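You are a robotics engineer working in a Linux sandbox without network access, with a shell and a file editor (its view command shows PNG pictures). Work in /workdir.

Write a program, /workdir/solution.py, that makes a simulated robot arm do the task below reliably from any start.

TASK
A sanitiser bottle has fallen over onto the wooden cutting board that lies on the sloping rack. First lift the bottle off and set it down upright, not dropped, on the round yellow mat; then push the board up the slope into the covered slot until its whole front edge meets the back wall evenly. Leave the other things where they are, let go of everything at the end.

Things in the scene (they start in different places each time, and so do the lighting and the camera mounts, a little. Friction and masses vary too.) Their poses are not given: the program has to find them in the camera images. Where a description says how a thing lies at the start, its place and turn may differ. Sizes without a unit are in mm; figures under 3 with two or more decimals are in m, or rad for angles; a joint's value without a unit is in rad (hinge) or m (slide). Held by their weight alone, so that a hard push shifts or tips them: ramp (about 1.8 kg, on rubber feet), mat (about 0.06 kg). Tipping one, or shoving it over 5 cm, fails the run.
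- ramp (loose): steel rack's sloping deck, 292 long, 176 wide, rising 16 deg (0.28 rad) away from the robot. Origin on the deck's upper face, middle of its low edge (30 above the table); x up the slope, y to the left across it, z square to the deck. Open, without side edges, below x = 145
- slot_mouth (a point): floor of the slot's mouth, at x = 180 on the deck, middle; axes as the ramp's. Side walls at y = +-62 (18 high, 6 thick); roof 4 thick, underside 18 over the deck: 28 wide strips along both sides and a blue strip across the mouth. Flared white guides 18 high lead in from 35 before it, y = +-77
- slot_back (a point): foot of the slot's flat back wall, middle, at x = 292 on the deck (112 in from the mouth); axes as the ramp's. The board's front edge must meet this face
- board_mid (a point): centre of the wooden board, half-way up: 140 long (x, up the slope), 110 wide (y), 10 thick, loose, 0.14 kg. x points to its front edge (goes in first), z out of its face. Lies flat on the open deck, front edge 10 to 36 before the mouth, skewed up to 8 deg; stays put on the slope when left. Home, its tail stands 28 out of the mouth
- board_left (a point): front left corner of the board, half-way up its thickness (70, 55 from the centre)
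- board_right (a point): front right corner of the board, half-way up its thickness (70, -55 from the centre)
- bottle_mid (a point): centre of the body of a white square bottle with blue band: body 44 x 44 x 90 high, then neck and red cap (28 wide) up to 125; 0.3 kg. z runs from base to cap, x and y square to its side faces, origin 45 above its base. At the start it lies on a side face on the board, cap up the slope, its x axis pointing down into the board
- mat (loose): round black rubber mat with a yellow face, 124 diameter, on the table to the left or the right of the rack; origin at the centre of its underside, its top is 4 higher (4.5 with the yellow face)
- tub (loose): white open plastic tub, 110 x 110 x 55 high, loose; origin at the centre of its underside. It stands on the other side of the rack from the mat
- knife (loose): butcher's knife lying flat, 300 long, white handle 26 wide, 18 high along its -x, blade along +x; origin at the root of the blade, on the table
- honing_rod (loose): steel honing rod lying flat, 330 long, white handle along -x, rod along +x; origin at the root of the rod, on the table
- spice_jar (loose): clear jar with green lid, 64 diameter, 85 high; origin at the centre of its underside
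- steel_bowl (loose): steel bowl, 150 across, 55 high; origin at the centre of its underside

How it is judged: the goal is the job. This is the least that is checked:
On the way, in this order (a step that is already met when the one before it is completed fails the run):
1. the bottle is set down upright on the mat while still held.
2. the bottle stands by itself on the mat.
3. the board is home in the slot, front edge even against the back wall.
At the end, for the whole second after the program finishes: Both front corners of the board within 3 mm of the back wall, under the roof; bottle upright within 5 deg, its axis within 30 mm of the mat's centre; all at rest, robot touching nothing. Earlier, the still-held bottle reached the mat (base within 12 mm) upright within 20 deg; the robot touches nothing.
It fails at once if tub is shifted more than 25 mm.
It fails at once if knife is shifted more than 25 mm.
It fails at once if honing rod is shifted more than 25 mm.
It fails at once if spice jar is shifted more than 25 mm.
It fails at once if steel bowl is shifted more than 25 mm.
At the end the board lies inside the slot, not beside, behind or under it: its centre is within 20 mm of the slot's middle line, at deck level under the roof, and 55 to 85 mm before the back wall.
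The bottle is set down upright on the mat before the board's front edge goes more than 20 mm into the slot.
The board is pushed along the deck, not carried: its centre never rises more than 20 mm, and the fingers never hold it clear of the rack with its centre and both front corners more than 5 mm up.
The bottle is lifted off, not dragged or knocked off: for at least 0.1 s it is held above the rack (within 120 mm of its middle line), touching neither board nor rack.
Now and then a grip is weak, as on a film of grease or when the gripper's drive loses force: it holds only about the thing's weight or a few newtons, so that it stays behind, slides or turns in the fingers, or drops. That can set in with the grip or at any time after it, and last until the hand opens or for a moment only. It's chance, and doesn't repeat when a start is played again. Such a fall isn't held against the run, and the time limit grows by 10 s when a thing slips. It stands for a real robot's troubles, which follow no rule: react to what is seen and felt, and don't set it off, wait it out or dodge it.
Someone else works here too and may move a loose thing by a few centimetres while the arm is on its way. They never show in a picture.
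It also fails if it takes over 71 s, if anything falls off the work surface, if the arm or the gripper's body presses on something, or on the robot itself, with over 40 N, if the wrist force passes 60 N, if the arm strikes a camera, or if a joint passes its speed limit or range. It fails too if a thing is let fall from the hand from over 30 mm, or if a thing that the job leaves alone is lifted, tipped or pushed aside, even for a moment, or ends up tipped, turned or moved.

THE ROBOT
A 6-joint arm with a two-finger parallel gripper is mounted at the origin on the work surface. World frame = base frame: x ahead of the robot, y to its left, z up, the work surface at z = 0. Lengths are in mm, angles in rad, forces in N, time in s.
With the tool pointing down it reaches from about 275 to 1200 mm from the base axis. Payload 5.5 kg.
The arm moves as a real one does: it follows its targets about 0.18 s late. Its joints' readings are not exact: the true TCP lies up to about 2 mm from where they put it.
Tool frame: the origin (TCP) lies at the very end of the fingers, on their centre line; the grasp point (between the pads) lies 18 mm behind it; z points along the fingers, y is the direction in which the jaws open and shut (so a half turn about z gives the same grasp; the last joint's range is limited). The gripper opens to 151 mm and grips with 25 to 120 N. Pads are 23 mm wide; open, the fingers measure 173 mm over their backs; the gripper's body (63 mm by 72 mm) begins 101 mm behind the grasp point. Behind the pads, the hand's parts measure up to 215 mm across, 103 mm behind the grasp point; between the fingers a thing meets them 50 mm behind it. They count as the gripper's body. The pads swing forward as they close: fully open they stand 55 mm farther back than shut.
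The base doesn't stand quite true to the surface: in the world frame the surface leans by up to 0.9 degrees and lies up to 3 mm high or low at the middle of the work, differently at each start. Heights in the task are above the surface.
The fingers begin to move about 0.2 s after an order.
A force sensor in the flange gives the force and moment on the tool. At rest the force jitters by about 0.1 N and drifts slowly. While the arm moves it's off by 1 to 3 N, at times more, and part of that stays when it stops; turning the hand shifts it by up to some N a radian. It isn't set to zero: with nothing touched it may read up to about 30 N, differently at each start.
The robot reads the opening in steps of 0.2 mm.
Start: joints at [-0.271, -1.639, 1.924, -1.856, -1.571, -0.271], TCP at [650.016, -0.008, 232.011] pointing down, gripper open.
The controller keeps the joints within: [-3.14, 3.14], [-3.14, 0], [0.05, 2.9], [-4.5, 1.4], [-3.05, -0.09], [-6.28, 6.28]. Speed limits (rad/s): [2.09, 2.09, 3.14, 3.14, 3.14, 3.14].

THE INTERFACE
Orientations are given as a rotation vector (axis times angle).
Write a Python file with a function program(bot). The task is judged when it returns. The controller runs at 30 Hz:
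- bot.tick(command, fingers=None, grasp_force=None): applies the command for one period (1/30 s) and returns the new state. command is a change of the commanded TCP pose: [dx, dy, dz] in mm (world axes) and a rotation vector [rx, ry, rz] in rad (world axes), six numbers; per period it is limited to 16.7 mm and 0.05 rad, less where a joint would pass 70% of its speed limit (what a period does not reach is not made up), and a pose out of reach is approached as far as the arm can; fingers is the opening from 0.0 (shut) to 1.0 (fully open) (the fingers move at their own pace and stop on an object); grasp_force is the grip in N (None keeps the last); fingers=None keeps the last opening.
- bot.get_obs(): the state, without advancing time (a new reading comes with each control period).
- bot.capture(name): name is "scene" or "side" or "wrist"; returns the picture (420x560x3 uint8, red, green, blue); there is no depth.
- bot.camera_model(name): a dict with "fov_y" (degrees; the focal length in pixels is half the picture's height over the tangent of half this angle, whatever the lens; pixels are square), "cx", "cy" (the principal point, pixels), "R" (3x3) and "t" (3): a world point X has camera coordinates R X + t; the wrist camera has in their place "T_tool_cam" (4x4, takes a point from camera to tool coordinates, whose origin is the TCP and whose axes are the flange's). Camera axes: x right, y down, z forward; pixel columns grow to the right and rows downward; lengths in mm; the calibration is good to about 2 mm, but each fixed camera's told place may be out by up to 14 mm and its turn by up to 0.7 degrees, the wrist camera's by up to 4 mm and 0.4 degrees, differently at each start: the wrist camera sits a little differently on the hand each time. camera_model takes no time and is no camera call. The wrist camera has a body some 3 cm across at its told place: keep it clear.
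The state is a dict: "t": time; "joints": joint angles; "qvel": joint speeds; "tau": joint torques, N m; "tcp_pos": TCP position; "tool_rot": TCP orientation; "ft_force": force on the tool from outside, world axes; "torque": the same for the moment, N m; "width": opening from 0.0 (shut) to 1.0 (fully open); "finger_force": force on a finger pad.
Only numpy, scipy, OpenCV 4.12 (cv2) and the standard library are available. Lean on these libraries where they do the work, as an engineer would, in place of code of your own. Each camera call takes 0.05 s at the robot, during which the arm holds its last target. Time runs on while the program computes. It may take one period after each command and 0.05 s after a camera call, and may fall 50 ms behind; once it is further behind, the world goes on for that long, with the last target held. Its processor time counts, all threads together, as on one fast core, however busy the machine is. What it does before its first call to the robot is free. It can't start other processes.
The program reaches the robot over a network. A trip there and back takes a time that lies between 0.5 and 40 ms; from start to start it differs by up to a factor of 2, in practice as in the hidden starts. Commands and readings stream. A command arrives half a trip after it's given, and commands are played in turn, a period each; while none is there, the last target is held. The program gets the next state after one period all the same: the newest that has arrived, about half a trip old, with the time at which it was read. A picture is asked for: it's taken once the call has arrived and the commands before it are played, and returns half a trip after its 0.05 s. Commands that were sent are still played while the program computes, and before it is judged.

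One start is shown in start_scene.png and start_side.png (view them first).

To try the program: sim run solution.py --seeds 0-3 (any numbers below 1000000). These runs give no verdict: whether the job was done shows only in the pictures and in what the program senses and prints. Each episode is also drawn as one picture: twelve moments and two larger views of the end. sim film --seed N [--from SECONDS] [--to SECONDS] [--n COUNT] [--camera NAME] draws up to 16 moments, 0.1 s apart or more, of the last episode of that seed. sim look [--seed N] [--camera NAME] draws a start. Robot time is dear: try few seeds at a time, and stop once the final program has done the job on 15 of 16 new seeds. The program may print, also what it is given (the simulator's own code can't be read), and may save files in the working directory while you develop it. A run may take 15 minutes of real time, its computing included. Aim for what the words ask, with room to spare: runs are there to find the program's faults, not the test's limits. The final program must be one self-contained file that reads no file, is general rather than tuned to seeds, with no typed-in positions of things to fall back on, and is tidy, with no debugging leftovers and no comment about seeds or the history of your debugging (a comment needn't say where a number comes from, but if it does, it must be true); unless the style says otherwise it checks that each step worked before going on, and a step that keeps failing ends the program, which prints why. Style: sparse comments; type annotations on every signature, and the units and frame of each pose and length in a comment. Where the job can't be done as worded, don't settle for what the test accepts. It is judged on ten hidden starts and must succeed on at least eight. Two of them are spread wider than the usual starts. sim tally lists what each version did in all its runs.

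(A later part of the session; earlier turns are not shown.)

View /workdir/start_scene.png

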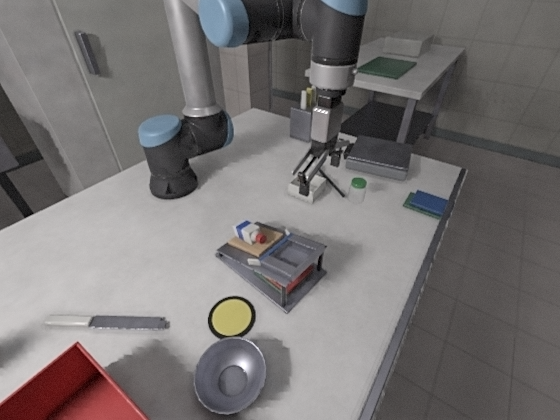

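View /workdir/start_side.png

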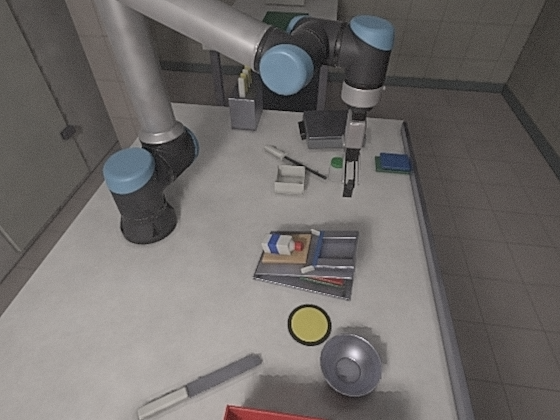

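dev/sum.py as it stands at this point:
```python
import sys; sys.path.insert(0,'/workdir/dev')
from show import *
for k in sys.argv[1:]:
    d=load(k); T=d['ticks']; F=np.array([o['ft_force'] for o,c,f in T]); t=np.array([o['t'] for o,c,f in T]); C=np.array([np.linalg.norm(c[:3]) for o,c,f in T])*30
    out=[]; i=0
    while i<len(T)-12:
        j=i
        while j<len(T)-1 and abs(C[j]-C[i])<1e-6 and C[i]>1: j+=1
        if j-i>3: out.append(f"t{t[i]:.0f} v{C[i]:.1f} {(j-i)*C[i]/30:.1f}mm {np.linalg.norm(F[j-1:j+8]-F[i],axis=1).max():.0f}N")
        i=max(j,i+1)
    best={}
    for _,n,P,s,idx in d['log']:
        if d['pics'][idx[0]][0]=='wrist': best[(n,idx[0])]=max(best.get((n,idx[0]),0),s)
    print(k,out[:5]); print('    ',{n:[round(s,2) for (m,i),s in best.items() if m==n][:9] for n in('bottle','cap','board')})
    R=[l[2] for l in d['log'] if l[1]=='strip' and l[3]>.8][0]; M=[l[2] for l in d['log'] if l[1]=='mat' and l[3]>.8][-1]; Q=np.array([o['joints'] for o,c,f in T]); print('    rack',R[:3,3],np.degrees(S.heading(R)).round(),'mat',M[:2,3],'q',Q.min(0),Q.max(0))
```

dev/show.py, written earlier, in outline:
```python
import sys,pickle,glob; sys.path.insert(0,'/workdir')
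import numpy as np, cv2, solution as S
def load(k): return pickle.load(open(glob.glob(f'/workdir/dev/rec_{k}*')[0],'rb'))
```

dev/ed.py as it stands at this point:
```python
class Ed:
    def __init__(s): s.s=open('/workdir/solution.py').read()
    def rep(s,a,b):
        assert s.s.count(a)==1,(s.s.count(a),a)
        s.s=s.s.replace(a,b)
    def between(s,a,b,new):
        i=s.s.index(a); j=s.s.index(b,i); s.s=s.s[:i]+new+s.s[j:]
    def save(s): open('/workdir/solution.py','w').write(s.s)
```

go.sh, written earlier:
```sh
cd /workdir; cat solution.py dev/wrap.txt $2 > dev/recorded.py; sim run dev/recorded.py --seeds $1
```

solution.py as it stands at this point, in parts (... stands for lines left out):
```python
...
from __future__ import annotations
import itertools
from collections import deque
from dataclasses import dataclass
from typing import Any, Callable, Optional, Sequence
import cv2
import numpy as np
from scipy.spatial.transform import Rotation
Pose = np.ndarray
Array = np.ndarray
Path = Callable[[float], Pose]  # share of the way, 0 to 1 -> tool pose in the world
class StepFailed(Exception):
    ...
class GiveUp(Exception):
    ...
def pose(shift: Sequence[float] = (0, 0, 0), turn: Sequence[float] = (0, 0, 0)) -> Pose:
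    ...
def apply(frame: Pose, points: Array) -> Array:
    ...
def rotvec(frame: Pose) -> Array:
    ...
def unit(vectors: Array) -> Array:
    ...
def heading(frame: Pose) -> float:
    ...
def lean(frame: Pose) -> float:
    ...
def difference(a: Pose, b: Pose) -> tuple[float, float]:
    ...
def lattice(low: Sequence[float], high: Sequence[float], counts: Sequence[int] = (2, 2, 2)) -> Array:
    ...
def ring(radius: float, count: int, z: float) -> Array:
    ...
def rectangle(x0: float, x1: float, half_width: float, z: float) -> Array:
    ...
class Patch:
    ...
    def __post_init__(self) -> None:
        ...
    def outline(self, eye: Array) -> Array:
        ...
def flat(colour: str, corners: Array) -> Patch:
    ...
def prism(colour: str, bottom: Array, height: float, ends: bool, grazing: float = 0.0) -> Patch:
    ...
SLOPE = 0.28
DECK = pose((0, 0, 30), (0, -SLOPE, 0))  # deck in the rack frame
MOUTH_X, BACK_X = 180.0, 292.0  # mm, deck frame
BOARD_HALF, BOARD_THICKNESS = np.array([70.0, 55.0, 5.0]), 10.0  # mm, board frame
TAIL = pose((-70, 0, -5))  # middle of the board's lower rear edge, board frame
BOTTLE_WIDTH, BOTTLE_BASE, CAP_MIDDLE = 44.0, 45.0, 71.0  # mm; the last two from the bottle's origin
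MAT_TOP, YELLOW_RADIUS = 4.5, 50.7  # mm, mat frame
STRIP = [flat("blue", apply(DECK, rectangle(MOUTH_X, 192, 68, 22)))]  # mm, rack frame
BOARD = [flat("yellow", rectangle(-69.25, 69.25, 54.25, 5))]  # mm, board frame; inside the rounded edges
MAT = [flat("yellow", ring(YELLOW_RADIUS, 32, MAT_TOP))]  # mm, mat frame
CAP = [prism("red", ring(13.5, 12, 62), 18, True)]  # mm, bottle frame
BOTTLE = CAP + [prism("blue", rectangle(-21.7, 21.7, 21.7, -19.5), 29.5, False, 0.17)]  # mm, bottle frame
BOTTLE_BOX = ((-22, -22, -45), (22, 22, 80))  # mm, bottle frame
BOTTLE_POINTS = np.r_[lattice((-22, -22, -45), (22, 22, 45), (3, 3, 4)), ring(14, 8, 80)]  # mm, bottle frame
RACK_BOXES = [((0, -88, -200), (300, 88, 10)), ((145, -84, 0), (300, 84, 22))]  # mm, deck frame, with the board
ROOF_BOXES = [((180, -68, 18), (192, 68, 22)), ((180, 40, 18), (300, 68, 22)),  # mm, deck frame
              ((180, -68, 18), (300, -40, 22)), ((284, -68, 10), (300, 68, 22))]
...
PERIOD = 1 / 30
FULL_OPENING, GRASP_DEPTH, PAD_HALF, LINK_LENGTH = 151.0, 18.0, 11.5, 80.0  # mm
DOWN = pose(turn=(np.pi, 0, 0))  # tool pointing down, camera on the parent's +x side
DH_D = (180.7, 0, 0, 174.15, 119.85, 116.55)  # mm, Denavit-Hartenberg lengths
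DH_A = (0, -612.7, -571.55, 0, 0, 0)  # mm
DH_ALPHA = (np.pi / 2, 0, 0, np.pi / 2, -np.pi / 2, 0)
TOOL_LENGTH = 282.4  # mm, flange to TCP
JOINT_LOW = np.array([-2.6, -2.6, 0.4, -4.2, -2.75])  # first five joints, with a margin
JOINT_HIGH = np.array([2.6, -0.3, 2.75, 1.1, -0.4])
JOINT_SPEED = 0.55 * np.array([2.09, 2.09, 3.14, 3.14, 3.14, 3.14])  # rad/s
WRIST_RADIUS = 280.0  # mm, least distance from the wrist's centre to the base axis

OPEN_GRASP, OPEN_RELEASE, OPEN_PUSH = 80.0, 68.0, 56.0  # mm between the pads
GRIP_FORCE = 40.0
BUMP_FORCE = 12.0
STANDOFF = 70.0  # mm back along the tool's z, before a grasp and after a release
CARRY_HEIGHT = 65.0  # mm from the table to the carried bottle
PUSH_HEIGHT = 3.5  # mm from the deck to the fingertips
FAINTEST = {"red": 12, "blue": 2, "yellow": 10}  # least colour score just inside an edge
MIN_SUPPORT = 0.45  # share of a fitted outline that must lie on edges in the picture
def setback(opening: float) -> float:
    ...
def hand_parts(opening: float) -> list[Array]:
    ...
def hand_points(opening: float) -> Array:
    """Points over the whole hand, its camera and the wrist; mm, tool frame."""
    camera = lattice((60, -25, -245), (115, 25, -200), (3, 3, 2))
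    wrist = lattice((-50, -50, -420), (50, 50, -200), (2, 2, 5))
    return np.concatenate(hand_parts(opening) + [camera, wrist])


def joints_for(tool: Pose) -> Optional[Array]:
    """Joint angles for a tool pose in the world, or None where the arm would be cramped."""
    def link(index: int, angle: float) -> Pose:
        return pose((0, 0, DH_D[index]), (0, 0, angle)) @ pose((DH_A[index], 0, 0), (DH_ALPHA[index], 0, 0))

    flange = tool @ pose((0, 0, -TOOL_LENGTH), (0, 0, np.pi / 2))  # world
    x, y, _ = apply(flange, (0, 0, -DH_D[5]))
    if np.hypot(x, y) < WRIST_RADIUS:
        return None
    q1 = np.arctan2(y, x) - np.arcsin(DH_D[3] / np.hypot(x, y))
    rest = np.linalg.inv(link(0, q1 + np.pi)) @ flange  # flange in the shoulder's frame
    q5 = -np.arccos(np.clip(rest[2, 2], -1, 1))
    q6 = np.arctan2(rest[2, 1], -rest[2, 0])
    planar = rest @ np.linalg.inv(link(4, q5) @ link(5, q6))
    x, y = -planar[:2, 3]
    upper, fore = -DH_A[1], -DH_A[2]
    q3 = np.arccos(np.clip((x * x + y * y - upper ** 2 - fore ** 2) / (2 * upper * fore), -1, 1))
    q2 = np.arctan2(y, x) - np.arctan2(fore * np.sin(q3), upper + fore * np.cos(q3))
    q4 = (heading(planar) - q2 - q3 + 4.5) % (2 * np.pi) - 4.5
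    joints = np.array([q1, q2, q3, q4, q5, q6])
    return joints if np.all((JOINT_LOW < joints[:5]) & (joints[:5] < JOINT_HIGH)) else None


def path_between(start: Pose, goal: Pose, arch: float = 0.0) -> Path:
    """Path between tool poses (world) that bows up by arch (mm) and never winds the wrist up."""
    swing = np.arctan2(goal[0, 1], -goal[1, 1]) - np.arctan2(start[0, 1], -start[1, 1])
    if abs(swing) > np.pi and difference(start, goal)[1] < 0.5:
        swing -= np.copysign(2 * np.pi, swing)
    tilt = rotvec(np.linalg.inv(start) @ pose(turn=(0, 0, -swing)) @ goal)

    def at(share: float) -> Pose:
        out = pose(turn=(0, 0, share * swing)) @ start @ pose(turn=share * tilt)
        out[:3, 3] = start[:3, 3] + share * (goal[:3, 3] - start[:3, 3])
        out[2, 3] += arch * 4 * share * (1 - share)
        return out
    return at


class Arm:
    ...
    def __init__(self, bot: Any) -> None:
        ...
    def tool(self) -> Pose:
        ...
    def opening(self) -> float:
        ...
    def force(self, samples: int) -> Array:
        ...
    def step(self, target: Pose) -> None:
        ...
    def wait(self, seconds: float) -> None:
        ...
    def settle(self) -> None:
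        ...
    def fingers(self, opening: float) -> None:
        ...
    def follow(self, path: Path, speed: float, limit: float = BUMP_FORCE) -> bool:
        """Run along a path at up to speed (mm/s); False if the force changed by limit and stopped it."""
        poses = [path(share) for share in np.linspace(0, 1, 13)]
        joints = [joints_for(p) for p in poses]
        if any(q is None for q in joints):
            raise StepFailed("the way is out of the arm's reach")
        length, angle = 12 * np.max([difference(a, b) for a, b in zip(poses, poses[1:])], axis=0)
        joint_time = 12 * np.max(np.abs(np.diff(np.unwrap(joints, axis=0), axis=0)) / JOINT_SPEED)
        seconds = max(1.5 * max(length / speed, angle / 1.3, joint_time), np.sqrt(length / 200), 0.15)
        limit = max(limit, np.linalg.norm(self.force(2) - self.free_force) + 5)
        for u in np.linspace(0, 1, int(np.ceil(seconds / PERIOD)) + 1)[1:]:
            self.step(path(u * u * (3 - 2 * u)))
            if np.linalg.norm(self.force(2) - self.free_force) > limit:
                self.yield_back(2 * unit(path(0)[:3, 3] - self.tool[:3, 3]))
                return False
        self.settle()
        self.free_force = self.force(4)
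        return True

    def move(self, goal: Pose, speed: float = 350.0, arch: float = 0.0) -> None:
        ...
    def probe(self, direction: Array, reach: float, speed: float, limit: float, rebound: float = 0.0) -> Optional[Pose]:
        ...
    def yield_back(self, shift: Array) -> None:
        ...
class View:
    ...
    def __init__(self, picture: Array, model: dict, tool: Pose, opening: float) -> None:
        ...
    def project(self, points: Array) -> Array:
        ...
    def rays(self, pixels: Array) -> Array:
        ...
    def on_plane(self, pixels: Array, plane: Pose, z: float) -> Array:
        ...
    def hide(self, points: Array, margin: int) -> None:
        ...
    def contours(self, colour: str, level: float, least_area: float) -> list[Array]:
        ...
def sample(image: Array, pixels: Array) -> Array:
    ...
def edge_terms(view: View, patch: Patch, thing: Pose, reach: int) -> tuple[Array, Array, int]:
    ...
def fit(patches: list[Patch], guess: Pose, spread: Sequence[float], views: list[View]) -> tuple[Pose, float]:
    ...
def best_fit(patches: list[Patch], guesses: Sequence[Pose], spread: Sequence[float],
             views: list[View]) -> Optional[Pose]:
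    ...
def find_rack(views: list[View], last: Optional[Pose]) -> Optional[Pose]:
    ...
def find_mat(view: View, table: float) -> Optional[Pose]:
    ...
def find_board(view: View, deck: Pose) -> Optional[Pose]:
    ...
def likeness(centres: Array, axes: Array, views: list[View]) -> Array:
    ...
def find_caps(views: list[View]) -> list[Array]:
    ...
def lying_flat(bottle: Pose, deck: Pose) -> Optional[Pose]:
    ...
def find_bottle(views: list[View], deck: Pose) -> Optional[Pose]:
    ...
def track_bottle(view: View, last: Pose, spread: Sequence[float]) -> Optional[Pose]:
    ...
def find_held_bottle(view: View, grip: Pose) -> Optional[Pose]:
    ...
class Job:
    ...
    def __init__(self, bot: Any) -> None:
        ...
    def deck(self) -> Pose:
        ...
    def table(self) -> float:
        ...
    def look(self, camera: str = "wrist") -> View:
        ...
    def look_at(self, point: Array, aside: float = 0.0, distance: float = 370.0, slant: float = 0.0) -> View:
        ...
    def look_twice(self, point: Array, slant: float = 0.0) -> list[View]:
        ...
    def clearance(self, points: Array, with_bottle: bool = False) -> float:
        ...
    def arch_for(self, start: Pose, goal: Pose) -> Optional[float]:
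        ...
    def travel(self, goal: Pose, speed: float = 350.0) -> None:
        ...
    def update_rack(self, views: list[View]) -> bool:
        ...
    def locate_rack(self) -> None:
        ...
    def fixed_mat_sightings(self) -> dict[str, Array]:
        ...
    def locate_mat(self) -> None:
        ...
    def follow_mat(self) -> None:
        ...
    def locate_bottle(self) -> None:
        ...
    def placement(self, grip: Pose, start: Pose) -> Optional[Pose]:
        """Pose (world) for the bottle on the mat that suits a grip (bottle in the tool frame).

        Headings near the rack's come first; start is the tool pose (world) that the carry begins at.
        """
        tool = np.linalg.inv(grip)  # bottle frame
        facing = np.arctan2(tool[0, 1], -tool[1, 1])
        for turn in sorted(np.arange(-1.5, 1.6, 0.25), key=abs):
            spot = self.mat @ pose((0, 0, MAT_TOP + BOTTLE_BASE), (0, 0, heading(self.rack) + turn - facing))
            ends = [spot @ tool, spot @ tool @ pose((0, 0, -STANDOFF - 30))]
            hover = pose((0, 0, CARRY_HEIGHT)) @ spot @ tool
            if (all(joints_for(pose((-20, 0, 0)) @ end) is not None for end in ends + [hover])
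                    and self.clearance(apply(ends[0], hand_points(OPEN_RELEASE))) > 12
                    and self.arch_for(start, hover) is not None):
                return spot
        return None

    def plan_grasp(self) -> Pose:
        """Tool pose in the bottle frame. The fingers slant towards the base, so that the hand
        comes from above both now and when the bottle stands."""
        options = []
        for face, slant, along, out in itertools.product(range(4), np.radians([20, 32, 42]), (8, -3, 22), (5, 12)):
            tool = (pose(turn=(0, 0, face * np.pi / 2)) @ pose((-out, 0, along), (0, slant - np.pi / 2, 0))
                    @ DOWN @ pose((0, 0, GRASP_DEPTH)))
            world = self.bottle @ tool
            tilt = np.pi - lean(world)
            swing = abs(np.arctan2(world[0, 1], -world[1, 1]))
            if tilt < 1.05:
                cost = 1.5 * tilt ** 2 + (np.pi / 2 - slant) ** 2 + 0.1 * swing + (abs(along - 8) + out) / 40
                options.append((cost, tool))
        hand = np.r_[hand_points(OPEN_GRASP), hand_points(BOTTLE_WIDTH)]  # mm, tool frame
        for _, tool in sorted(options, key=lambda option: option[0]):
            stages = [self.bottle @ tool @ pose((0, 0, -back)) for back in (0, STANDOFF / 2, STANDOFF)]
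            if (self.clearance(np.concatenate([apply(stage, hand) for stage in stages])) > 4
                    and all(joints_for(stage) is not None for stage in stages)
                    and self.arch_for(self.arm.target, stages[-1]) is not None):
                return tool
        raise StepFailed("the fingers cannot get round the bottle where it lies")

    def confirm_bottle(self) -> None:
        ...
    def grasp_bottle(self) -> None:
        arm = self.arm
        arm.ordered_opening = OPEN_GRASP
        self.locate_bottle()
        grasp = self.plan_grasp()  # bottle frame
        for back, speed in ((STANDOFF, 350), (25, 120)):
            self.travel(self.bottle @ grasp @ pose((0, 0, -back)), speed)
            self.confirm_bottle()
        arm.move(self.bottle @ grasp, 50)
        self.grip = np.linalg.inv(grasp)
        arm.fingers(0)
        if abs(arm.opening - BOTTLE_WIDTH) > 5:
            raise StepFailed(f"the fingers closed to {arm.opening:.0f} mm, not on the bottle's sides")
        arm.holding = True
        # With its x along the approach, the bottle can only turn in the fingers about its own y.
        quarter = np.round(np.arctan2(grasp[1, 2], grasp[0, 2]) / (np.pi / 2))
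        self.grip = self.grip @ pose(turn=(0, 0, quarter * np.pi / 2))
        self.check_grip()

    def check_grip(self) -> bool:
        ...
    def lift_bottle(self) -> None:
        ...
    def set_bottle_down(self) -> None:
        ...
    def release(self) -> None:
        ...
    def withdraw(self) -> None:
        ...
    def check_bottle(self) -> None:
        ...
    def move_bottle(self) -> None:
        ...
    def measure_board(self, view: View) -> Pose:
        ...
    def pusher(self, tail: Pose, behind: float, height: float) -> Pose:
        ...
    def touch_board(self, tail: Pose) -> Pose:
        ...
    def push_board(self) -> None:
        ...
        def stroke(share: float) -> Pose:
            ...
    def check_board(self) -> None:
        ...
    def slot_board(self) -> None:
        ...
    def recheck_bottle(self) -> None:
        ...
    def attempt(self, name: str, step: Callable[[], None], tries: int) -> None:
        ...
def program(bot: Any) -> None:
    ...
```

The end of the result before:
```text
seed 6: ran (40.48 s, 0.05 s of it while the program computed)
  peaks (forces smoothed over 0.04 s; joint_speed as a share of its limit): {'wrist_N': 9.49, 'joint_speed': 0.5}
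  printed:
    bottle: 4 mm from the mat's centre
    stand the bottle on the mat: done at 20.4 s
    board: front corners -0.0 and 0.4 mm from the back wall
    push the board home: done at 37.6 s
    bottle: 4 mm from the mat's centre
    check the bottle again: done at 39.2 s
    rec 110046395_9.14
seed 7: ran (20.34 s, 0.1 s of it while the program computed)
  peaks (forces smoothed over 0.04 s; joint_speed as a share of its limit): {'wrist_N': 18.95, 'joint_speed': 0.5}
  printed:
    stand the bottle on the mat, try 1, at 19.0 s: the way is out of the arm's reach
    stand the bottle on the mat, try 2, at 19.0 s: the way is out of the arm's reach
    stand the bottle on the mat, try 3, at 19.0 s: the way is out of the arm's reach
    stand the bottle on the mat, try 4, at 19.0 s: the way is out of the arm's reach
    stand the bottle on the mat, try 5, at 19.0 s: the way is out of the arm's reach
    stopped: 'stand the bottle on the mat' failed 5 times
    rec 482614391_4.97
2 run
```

```bash
cd /workdir; python3 dev/sum.py 1100 4826; python3 - <<'E'
import sys; sys.path.insert(0,'/workdir/dev')
from show import *
d=load('4826')
for o,c,f in d['ticks'][-70::8]:
    T=S.pose(o['tcp_pos'],o['tool_rot']); print(round(o['t'],1),o['tcp_pos'],o['joints'],np.hypot(*S.apply(T,(0,0,-399))[:2]).round(),o['width'],o['ft_force'])
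E
sim film --seed 7 --from 13 --to 20 --n 6 --camera side
```

```text
1100 ['t15 v5.5 8.8mm 13N', 't24 v3.5 10.6mm 5N', 't33 v4.0 6.3mm 6N']
     {'bottle': [0.88, 0.97, 0.86, 0.98, 1.0, 1.0, 0.75, 0.94], 'cap': [0.96, 0.96], 'board': [0.97, 0.81, 1.0, 1.0]}
    rack [413.75  75.84   1.67] -3.0 mat [ 591.65 -229.92] q [-1.38 -2.01  1.92 -2.88 -1.66 -1.58] [-0.08 -1.49  2.66 -1.57 -0.73 -0.08]
4826 ['t16 v5.5 13.2mm 25N']
     {'bottle': [0.89, 0.95, 0.83, 1.0, 1.0, 1.0, 0.97, 0.98], 'cap': [], 'board': []}
    rack [416.19 -49.14  -0.05] -6.0 mat [ 398.93 -257.99] q [-1.77 -2.25  1.92 -2.11 -1.69 -2.05] [-0.27 -1.52  2.75 -1.6  -0.79 -0.24]
16.6 [ 412.44 -263.47   49.72] [-1.77 -2.02  2.74 -1.94 -0.79 -2.05] 326.0 0.2857427055702918 [  2.74 -16.17  -0.33]
16.9 [ 412.44 -263.47   48.25] [-1.77 -2.02  2.74 -1.94 -0.79 -2.05] 326.0 0.2857427055702918 [  3.08 -16.71  -0.8 ]
17.1 [ 412.44 -263.47   46.79] [-1.77 -2.01  2.74 -1.95 -0.79 -2.05] 326.0 0.2857427055702918 [  3.05 -16.49  -1.01]
17.4 [ 412.44 -263.47   45.32] [-1.77 -2.01  2.75 -1.95 -0.79 -2.05] 326.0 0.2857427055702918 [  2.81 -16.56  -0.57]
17.7 [ 412.44 -263.47   43.85] [-1.77 -2.01  2.75 -1.96 -0.79 -2.05] 326.0 0.2857427055702918 [  3.15 -16.44  -0.83]
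17.9 [ 412.44 -263.47   42.39] [-1.77 -2.    2.75 -1.97 -0.79 -2.05] 326.0 0.2857427055702918 [  2.74 -15.73  -0.72]
18.2 [ 412.49 -263.6    41.73] [-1.77 -2.    2.75 -1.97 -0.79 -2.05] 326.0 0.2857427055702918 [ -4.38 -10.7   14.21]
18.5 [ 412.42 -263.46   41.84] [-1.77 -2.    2.75 -1.97 -0.79 -2.05] 326.0 0.2857427055702918 [  1.43 -15.98   4.03]
18.8 [ 412.44 -263.47   41.86] [-1.77 -2.    2.75 -1.97 -0.79 -2.05] 326.0 0.4501989389920425 [  2.51 -16.33   3.02]
picture: /workdir/pics/part_0_7.png
```

```bash
cd /workdir; python3 - <<'E'
import sys; sys.path.insert(0,'dev')
from ed import Ed
e=Ed()
e.between("JOINT_LOW =","JOINT_SPEED","""JOINT_LOW = np.array([-3.0, -2.95, 0.2, -4.4, -2.95])  # first five joints, just inside their ranges
JOINT_HIGH = np.array([3.0, -0.1, 2.85, 1.3, -0.2])
JOINT_ROOM = np.array([0.3, 0.4, 0.19, 0.3, 0.25])  # kept in hand at the poses that are chosen freely
""")
e.rep("WRIST_RADIUS = 280.0","WRIST_RADIUS = 210.0")
e.rep('''def joints_for(tool: Pose) -> Optional[Array]:
    """Joint angles for a tool pose in the world, or None where the arm would be cramped."""''','''def joints_for(tool: Pose) -> Optional[Array]:
    """Joint angles for a tool pose in the world, or None if it is out of reach."""''')
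e.rep('''def path_between''','''def roomy(tool: Pose) -> bool:
    """Whether the arm takes a tool pose (world) with room to spare."""
    joints = joints_for(tool)
    return joints is not None and bool(np.all(np.minimum(joints[:5] - JOINT_LOW, JOINT_HIGH - joints[:5]) > JOINT_ROOM))


def path_between''')
e.rep("all(joints_for(pose((-20, 0, 0)) @ end) is not None for end in ends + [hover])","all(map(roomy, ends + [hover]))")
e.rep("all(joints_for(stage) is not None for stage in stages)","all(map(roomy, stages))")
e.save()
E
cat > dev/plan.py <<'E'
import sys,time,collections; sys.path.insert(0,'/workdir')
import numpy as np, solution as S, pickle
from solution import pose,apply
np.set_printoptions(precision=2,suppress=True,linewidth=170)
cam=pickle.load(open('/workdir/dev/cal_0.pkl','rb'))['cams']['wrist']
class Bot:
    def get_obs(s): return dict(tcp_pos=np.array([650,0,232.]),tool_rot=np.array([np.pi,0,0]),ft_force=np.zeros(3),width=80/151,t=0)
    def camera_model(s,n): return cam
rng=np.random.default_rng(0); U=rng.uniform
for mode in ('board','table','stand'):
  C=collections.Counter(); turns=[]; tt=[]; slants=[]
  for n in range(250):
    j=S.Job(Bot()); a=j.arm; j.look=lambda *x:None
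    def follow(path,speed,limit=0):
        if any(S.joints_for(path(s)) is None for s in np.linspace(0,1,13)): raise S.StepFailed('reach')
        a.target=path(1); return True
    a.follow=follow
    j.rack=pose((U(385,500),U(-110,110),0),(0,0,U(-.35,.35))); side=rng.choice([-1,1])
    m=apply(j.rack,(U(-40,220),side*U(190,400),0)); m[0]=max(m[0],370); j.mat=pose(m)
    if mode=='board': j.bottle=j.deck@pose((U(45,85),U(-25,25),32),(0,0,U(-.4,.4)))@pose(turn=(0,np.pi/2,0))
    else:
        while True:
            p=m+[U(-70,70),U(-110,110),0]
            j.bottle=pose(p+[0,0,22],(0,0,U(-3.14,3.14)))@pose(turn=(0,np.pi/2,0)) if mode=='table' else pose(p+[0,0,45],(0,0,U(-3.14,3.14)))
            if np.abs(apply(np.linalg.inv(j.rack)@j.bottle,S.BOTTLE_POINTS)[:,1]).min()>92: break
    st='look'
    try:
        j.look_at(m,distance=440); j.look_twice(j.bottle[:3,3]*[1,1,0]+[0,0,70])
        if mode=='stand': j.look_twice(j.bottle[:3,3]+[0,0,31],.6)
        st='plan'; t=time.time(); g=j.plan_grasp(); tt.append(time.time()-t); slants.append(round(np.degrees(np.arcsin(-g[2,2]))))
        st='approach'; j.travel(j.bottle@g@pose((0,0,-70))); j.travel(j.bottle@g@pose((0,0,-25))); a.move(j.bottle@g)
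        j.grip=np.linalg.inv(g); a.holding=True; a.state['width']=44/151; st='lift'
        low=apply(j.bottle,S.BOTTLE_POINTS)[:,2].min(); a.move(pose((0,0,max(22,65-low)))@a.target)
        st='place'; spot=j.placement(j.grip,a.target)
        if spot is None: raise S.StepFailed('nospot')
        j.travel(pose((0,0,65))@spot@g); a.move(spot@g); turns.append(np.degrees(np.arctan2(a.target[0,1],-a.target[1,1])))
        a.holding=False; j.bottle=spot; a.state['width']=68/151; a.move(a.target@pose((0,0,-100)))
        st='check'; j.look_at(m+[0,0,50],-side*90)
        st='push'; j.look_at(apply(j.deck,(120,0,10)),distance=340); tail=pose((U(-5,30),U(-15,15),0),(0,0,U(-.15,.15)))
        j.travel(j.pusher(tail,-70,30)); a.move(j.pusher(tail,12,3.5)); a.move(j.pusher(pose((152,0,0)),0,3.5))
        C['ok']+=1
    except S.StepFailed as ex:
        C[st,str(ex)[:25]]+=1
        if len(sys.argv)>1: print(mode,st,ex,j.rack[:2,3],round(S.heading(j.rack),2),m[:2],apply(np.linalg.inv(j.rack),j.bottle[:3,3]),j.bottle[:3,2])
  print(mode,dict(C),'azimuth',np.percentile(np.abs(turns),[50,90,100]),'t',max(tt),collections.Counter(slants))
E
python3 dev/plan.py v
```

```text
board {'ok': 250} azimuth [15.43 36.48 62.38] t 0.043562889099121094 Counter({42: 250})
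table plan the fingers cannot get round the bottle where it lies [409.99 -17.67] 0.21 [385.11 339.12] [ -7.49 373.29  22.  ] [-0.64 -0.76  0.  ]
table plan the fingers cannot get round the bottle where it lies [411.02 -73.8 ] 0.26 [370.   231.04] [  5.75 310.14  22.  ] [-0.87  0.5   0.  ]
table plan the fingers cannot get round the bottle where it lies [411.2   81.62] -0.07 [ 442.28 -124.11] [   5.17 -182.98   22.  ] [-0.95 -0.3   0.  ]
table plan the fingers cannot get round the bottle where it lies [496.7  109.06] -0.25 [624.77 329.98] [ 45.47 149.55  22.  ] [ 1.   -0.08  0.  ]
table plan the fingers cannot get round the bottle where it lies [476.75  87.95] -0.12 [ 408.15 -264.4 ] [ -18.08 -313.28   22.  ] [-1.    0.02  0.  ]
table plan the fingers cannot get round the bottle where it lies [397.31  26.4 ] 0.16 [370.   405.01] [-50.03 301.41  22.  ] [-0.2  -0.98  0.  ]
table plan the fingers cannot get round the bottle where it lies [487.97  19.34] 0.17 [415.22 297.98] [-66.62 201.13  22.  ] [-0.46 -0.89  0.  ]
table plan the fingers cannot get round the bottle where it lies [ 397.17 -106.76] 0.33 [375.82 169.13] [108.1  246.56  22.  ] [-0.91  0.42  0.  ]
table plan the fingers cannot get round the bottle where it lies [486.38 104.98] 0.35 [613.86 384.65] [119.98 141.58  22.  ] [1.   0.02 0.  ]
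table {'ok': 241, ('plan', 'the fingers cannot get ro'): 9} azimuth [18.66 39.78 89.43] t 0.046883344650268555 Counter({32: 225, 20: 16})
stand place nospot [398.56 -17.65] -0.27 [470.24 210.  ] [ 80.5  207.88  45.  ] [ 0. -0.  1.]
stand {'ok': 249, ('place', 'nospot'): 1} azimuth [16.27 37.62 81.98] t 0.04758024215698242 Counter({42: 250})
```

```bash
cd /workdir; python3 - <<'E'
import sys; sys.path.insert(0,'dev')
from ed import Ed
e=Ed()
e.between("def roomy","def path_between",'''def roomy(tool: Pose, share: float = 1.0) -> bool:
    """Whether the arm takes a tool pose (world) with a share of JOINT_ROOM to spare."""
    joints = joints_for(tool)
    if joints is None:
        return False
    return bool(np.all(np.minimum(joints[:5] - JOINT_LOW, JOINT_HIGH - joints[:5]) > share * JOINT_ROOM))


''')
e.rep('''    def plan_grasp(self) -> Pose:
        """Tool pose in the bottle frame. The fingers slant towards the base, so that the hand
        comes from above both now and when the bottle stands."""''','''    def plan_grasp(self) -> tuple[Pose, float]:
        """Tool pose in the bottle frame, and the opening (mm) to come with.

        The fingers slant towards the base, so the hand comes from above both now and when the bottle stands.
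        """''')
e.between("        hand = np.r_[hand_points(OPEN_GRASP)","        raise StepFailed(\"the fingers cannot get round",'''        hands = {opening: np.r_[hand_points(opening), hand_points(BOTTLE_WIDTH)]  # mm, tool frame
                 for opening in (OPEN_GRASP, OPEN_NARROW)}
        for (_, tool), opening in itertools.product(sorted(options, key=lambda option: option[0]), hands):
            stages = [self.bottle @ tool @ pose((0, 0, -back)) for back in (0, STANDOFF / 2, STANDOFF)]  # world
            if (self.clearance(np.concatenate([apply(stage, hands[opening]) for stage in stages])) > 4
                    and all(roomy(stage, 0.3) for stage in stages)
                    and self.arch_for(self.arm.target, stages[-1]) is not None):
                return tool, opening
''')
e.rep("OPEN_GRASP, OPEN_RELEASE, OPEN_PUSH = 80.0, 68.0, 56.0","OPEN_GRASP, OPEN_NARROW, OPEN_RELEASE, OPEN_PUSH = 80.0, 58.0, 68.0, 56.0")
e.rep("grasp = self.plan_grasp()  # bottle frame","grasp, arm.ordered_opening = self.plan_grasp()  # bottle frame")
e.rep("all(map(roomy, ends + [hover]))","all(roomy(end, share) for end in ends + [hover])")
e.rep("for turn in sorted(np.arange(-1.5, 1.6, 0.25), key=abs):","for share, turn in itertools.product((1.0, 0.3), sorted(np.arange(-1.5, 1.6, 0.25), key=abs)):")
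e.save()
E
sed -i 's/g=j.plan_grasp();/g,op=j.plan_grasp(); a.state["width"]=op\/151;/' dev/plan.py; python3 dev/plan.py v;  bash dev/go.sh 11-18 | grep -v -E "find the (rack|mat): done|drawn"
```

```text
board {'ok': 250} azimuth [15.43 36.48 62.38] t 0.10596394538879395 Counter({42: 250})
table plan the fingers cannot get round the bottle where it lies [386.53 -87.66] 0.05 [ 433.47 -336.04] [  77.86 -144.07   22.  ] [0.98 0.2  0.  ]
table plan the fingers cannot get round the bottle where it lies [447.25 -77.01] 0.15 [628.33 145.23] [232.58 123.44  22.  ] [-0.98 -0.22  0.  ]
table place nospot [411.2   81.62] -0.07 [ 442.28 -124.11] [   5.17 -182.98   22.  ] [-0.95 -0.3   0.  ]
table plan the fingers cannot get round the bottle where it lies [432.6   48.59] -0.23 [ 577.23 -209.25] [ 217.99 -134.99   22.  ] [1.   0.03 0.  ]
table plan the fingers cannot get round the bottle where it lies [411.55 -37.73] -0.29 [ 388.57 -232.88] [ -14.54 -217.27   22.  ] [-0.77  0.64  0.  ]
table plan the fingers cannot get round the bottle where it lies [436.81 -60.67] -0.19 [ 484.86 -291.46] [ 110.44 -122.18   22.  ] [-1.    0.04  0.  ]
table {'ok': 244, ('plan', 'the fingers cannot get ro'): 5, ('place', 'nospot'): 1} azimuth [18.74 35.91 93.57] t 0.05829668045043945 Counter({32: 229, 20: 16})
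stand {'ok': 250} azimuth [16.6  35.49 92.14] t 0.06313157081604004 Counter({42: 250})
seed 11: ran (45.45 s)
  peaks (forces smoothed over 0.04 s; joint_speed as a share of its limit): {'wrist_N': 15.5, 'joint_speed': 0.51}
  printed:
    bottle: 2 mm from the mat's centre
    stand the bottle on the mat: done at 22.5 s
    board: front corners -0.6 and -0.3 mm from the back wall
    push the board home: done at 41.9 s
    bottle: 2 mm from the mat's centre
    check the bottle again: done at 44.1 s
    rec 426141111_13.44
seed 12: ran (71.13 s, 0.1 s of it while the program computed)
  peaks (forces smoothed over 0.04 s; joint_speed as a share of its limit): {'wrist_N': 22.29, 'joint_speed': 0.52}
  printed:
    bottle: 2 mm from the mat's centre
    stand the bottle on the mat: done at 21.1 s
    board: front corners 81.6 and 81.9 mm from the back wall
    push the board home, try 1, at 35.4 s: the board is not home
    board: front corners 41.3 and 41.6 mm from the back wall
    push the board home, try 2, at 48.4 s: the board is not home
    board: front corners 5.0 and 5.0 mm from the back wall
    push the board home, try 3, at 60.9 s: the board is not home
    push the board home, try 4, at 69.7 s: the board is not to be seen on the deck
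    stopped: 'push the board home' failed 4 times
    rec 545336372_7.67
seed 13: ran (42.68 s)
  peaks (forces smoothed over 0.04 s; joint_speed as a share of its limit): {'wrist_N': 18.1, 'joint_speed': 0.52}; upsets: ['mat was moved 32 mm at 1.5 s']
  printed:
    bottle: 3 mm from the mat's centre
    stand the bottle on the mat: done at 21.4 s
    board: front corners -0.1 and 0.2 mm from the back wall
    push the board home: done at 39.5 s
    bottle: 3 mm from the mat's centre
    check the bottle again: done at 41.4 s
    rec 501997022_4.41
seed 14: ran (51.92 s, 0.1 s of it while the program computed)
  peaks (forces smoothed over 0.04 s; joint_speed as a share of its limit): {'wrist_N': 12.24, 'joint_speed': 0.51}
  printed:
    bottle: 1 mm from the mat's centre
    stand the bottle on the mat: done at 20.0 s
    board: front corners 52.4 and 52.0 mm from the back wall
    push the board home, try 1, at 34.2 s: the board is not home
    board: front corners -0.5 and -0.9 mm from the back wall
    push the board home: done at 49.0 s
    bottle: 1 mm from the mat's centre
    check the bottle again: done at 50.6 s
    rec 553557619_11.09
seed 15: ran (42.03 s, 0.21 s of it while the program computed)
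  peaks (forces smoothed over 0.04 s; joint_speed as a share of its limit): {'wrist_N': 13.47, 'joint_speed': 0.52}
  printed:
    bottle: 4 mm from the mat's centre
    stand the bottle on the mat: done at 21.6 s
    board: front corners -0.0 and 0.8 mm from the back wall
    push the board home: done at 38.9 s
    bottle: 4 mm from the mat's centre
    check the bottle again: done at 40.6 s
    rec 611103194_4.00
seed 16: ran (42.35 s, 0.15 s of it while the program computed)
  peaks (forces smoothed over 0.04 s; joint_speed as a share of its limit): {'wrist_N': 19.15, 'joint_speed': 0.53}; upsets: ['mat was moved 20 mm at 1.1 s']
  printed:
    bottle: 1 mm from the mat's centre
    stand the bottle on the mat: done at 21.3 s
    board: front corners 0.4 and -0.3 mm from the back wall
    push the board home: done at 39.5 s
    bottle: 1 mm from the mat's centre
    check the bottle again: done at 41.0 s
    rec 536479342_10.03
seed 17: ran (53.66 s, 0.11 s of it while the program computed)
  peaks (forces smoothed over 0.04 s; joint_speed as a share of its limit): {'wrist_N': 11.09, 'joint_speed': 0.48}
  printed:
    bottle: 3 mm from the mat's centre
    stand the bottle on the mat: done at 20.9 s
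    board: front corners 40.4 and 42.4 mm from the back wall
    push the board home, try 1, at 36.4 s: the board is not home
    board: front corners -0.5 and -0.0 mm from the back wall
    push the board home: done at 50.1 s
    bottle: 3 mm from the mat's centre
    check the bottle again: done at 52.3 s
    rec 682590144_22.64
seed 18: stopped at 71.00 s: out of time (71.0 s, 0.15 s of it while the program computed)
  peaks (forces smoothed over 0.04 s; joint_speed as a share of its limit): {'wrist_N': 23.42, 'joint_speed': 0.52}; upsets: ['mat was moved 35 mm at 7.1 s']
  printed:
    bottle: 1 mm from the mat's centre
    stand the bottle on the mat: done at 20.4 s
    board: front corners 88.8 and 89.2 mm from the back wall
    push the board home, try 1, at 34.3 s: the board is not home
    board: front corners 56.8 and 57.3 mm from the back wall
    push the board home, try 2, at 48.1 s: the board is not home
    board: front corners 21.1 and 22.0 mm from the back wall
    push the board home, try 3, at 61.7 s: the board is not home
    rec 217244071_9.64
    Exception ignored in: <_io.TextIOWrapper mode='rw' encoding='UTF-8'>
    Traceback (most recent call last):
    BrokenPipeError: [Errno 32] Broken pipe
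8 run
```

```bash
cd /workdir; cat > dev/push.py <<'E'
import sys; sys.path.insert(0,'/workdir/dev')
from show import *
k=sys.argv[1]; d=load(k); t0,t1=float(sys.argv[2]),float(sys.argv[3])
R=[l[2] for l in d['log'] if l[1]=='strip' and l[3]>.8 and d['pics'][l[4][0]][2]['t']<t0][-1]; D=R@S.DECK; F0=None
for i,(o,c,f) in enumerate(d['ticks']):
    if t0<=o['t']<=t1 and i%3==0:
        F0=o['ft_force'] if F0 is None else F0
        print(f"{o['t']:.2f}",S.apply(np.linalg.inv(D)@S.pose(o['tcp_pos'],o['tool_rot']),(11.5,0,-S.setback(56))),(o['ft_force']-F0)@D[:3,:3],round(o['finger_force'],1))
E
python3 dev/sum.py 4261 5453 5019 5535 6111 5364 6825 2172 | grep v3; python3 dev/push.py 5453 28.5 33; echo; python3 dev/push.py 2172 28 32.5;  python3 dev/show.py 5453 22 72 | tail -8
```

View /workdir/dev/m.png

```text
4261 ['t17 v5.5 10.6mm 21N', 't27 v3.5 9.7mm 6N', 't37 v4.0 10.9mm 10N']
5453 ['t16 v5.5 7.3mm 29N', 't25 v3.5 10.6mm 6N', 't39 v3.5 11.1mm 8N', 't51 v3.5 10.7mm 6N', 't64 v3.5 10.6mm 7N']
5019 ['t16 v5.5 8.8mm 23N', 't25 v3.5 10.5mm 5N', 't35 v4.0 6.4mm 6N']
5535 ['t15 v5.5 9.0mm 14N', 't24 v3.5 9.6mm 6N', 't37 v3.5 10.0mm 6N', 't45 v4.0 8.1mm 7N']
6111 ['t15 v5.5 11.9mm 17N', 't25 v3.5 10.3mm 7N', 't35 v4.0 5.7mm 8N']
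5364 ['t15 v5.5 8.4mm 24N', 't25 v3.5 11.2mm 8N', 't35 v4.0 8.4mm 6N']
6825 ['t16 v5.5 2.6mm 16N', 't25 v3.5 10.7mm 5N', 't40 v3.5 10.3mm 6N', 't47 v4.0 3.6mm 7N']
28.54 [74.74 -4.87 16.47] [0. 0. 0.] 0.0
28.64 [74.77 -4.88 17.85] [ 0.37  0.84 -0.52] 0.0
28.74 [74.77 -4.88 18.35] [ 0.52  0.47 -0.8 ] 0.0
28.84 [74.71 -4.85 18.5 ] [ 0.58  0.14 -0.44] 0.0
28.94 [74.47 -4.9  18.57] [ 1.11  0.2  -0.8 ] 0.0
29.04 [71.14 -5.33 18.65] [1.43 0.5  0.15] 0.0
29.14 [61.94 -6.33 18.68] [ 1.22  0.69 -0.06] 0.0
29.24 [47.95 -7.84 18.75] [ 0.76  0.64 -0.86] 0.0
29.34 [32.02 -9.47 18.77] [ 0.33  0.27 -0.27] 0.0
29.44 [ 17.79 -10.81  18.72] [-1.41 -0.42 -0.38] 0.0
29.54 [  8.93 -11.63  18.67] [-0.36  0.68 -0.34] 0.0
29.64 [  5.19 -11.95  18.6 ] [-0.44  0.31 -0.94] 0.0
29.74 [  3.9  -12.09  18.6 ] [-0.08  0.43 -0.55] 0.0
29.84 [  3.46 -12.14  18.59] [ 0.21  0.26 -0.51] 0.0
30.02 [  3.27 -12.16  18.57] [ 0.36  0.64 -1.06] 0.0
30.12 [  3.32 -12.15  17.97] [ 0.11  0.23 -0.56] 0.0
30.22 [  3.32 -12.2   15.68] [-0.36  0.89 -0.2 ] 0.0
30.32 [  3.32 -12.21  11.96] [-0.22  0.67 -1.14] 0.0
30.42 [  3.27 -12.18   7.76] [-0.28 -0.44  0.01] 0.0
30.52 [  3.17 -12.13   4.5 ] [-0.54  0.68 -0.78] 0.0
30.62 [  3.17 -12.13   2.95] [-0.79  0.24 -0.65] 0.0
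30.72 [  3.19 -12.14   2.37] [-0.21  0.59 -0.19] 0.0
30.82 [  3.22 -12.15   2.18] [-0.49  0.9  -0.36] 0.0
30.92 [  3.24 -11.89   2.12] [-0.63  0.62 -0.12] 0.0
31.02 [  3.39 -11.33   2.09] [-0.58  1.17 -0.74] 0.0
31.12 [  3.99 -11.07   2.08] [-0.37  0.85 -0.53] 0.0
31.22 [  5.09 -10.97   2.08] [-0.39  0.56 -0.52] 0.0
31.32 [  6.7  -10.94   2.08] [-0.33  0.33 -0.62] 0.0
31.42 [  8.81 -10.94   2.08] [-0.19  0.49 -0.04] 0.0
31.52 [ 11.18 -10.88   2.03] [-2.59  0.48  0.22] 0.9
31.62 [ 14.13 -10.65   2.02] [-2.62  0.16  0.66] 1.1
31.72 [ 17.51 -10.02   2.02] [-2.41 -0.75  0.86] 1.3
31.82 [21.26 -9.1   1.99] [-2.14 -0.17  1.15] 1.4
31.92 [25.4  -8.02  2.02] [-2.43 -1.12  1.81] 1.4
32.02 [29.8  -6.84  2.04] [-3.6 -0.1  2.1] 1.6
32.12 [34.46 -5.57  2.04] [-3.31  0.41  2.58] 1.9
32.22 [39.36 -4.24  2.05] [-4.21 -0.47  3.84] 2.3
32.32 [44.46 -2.86  2.06] [-4.63 -0.51  3.98] 2.6
32.42 [49.74 -1.47  2.08] [-5.44  0.33  5.55] 3.1
32.52 [55.13 -0.59  2.08] [-5.14  0.08  4.51] 3.3
32.62 [60.63 -0.24  2.09] [-5.99  0.95  7.97] 4.0
32.72 [64.07 -0.46  2.24] [-1.04  0.6   3.27] 1.9
32.82 [60.57 -0.52  2.11] [-0.19  0.12 -0.89] 0.0
32.92 [58.16 -0.61  2.06] [-0.84  1.13 -1.1 ] 0.0

33 wrist 60.9 strip 1.0 [ 458.61 -103.78    5.74] -2.5
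33 wrist 60.9 board 1.0 [ 665.58 -113.62  100.37] -2.4
34 wrist 62.0 strip 1.0 [ 458.34 -104.64    5.67] -2.4
34 wrist 62.0 board 1.0 [ 665.1 -114.5  100.2] -2.5
35 wrist 63.3 strip 0.9 [ 458.24 -104.17    5.36] -2.5
35 wrist 63.3 board 0.94 [ 665.32 -114.14   99.75] -2.4
36 wrist 68.8 strip 0.81 [ 457.92 -104.85    5.22] -2.4
36 wrist 68.8 board 0.29 [ 663.62 -148.84  100.05] -2.5
Traceback (most recent call last):
  File "/workdir/dev/sum.py", line 4, in <module>
    d=load(k); T=d['ticks']; F=np.array([o['ft_force'] for o,c,f in T]); t=np.array([o['t'] for o,c,f in T]); C=np.array([np.linalg.norm(c[:3]) for o,c,f in T])*30
  File "/workdir/dev/show.py", line 4, in load
    def load(k): return pickle.load(open(glob.glob(f'/workdir/dev/rec_{k}*')[0],'rb'))
                                         ~~~~~~~~~~~~~~~~~~~~~~~~~~~~~~~~~~~^^^
IndexError: list index out of range
Traceback (most recent call last):
  File "/workdir/dev/push.py", line 3, in <module>
    k=sys.argv[1]; d=load(k); t0,t1=float(sys.argv[2]),float(sys.argv[3])
                     ~~~~^^^
  File "/workdir/dev/show.py", line 4, in load
    def load(k): return pickle.load(open(glob.glob(f'/workdir/dev/rec_{k}*')[0],'rb'))
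                                         ~~~~~~~~~~~~~~~~~~~~~~~~~~~~~~~~~~~^^^
IndexError: list index out of range
```

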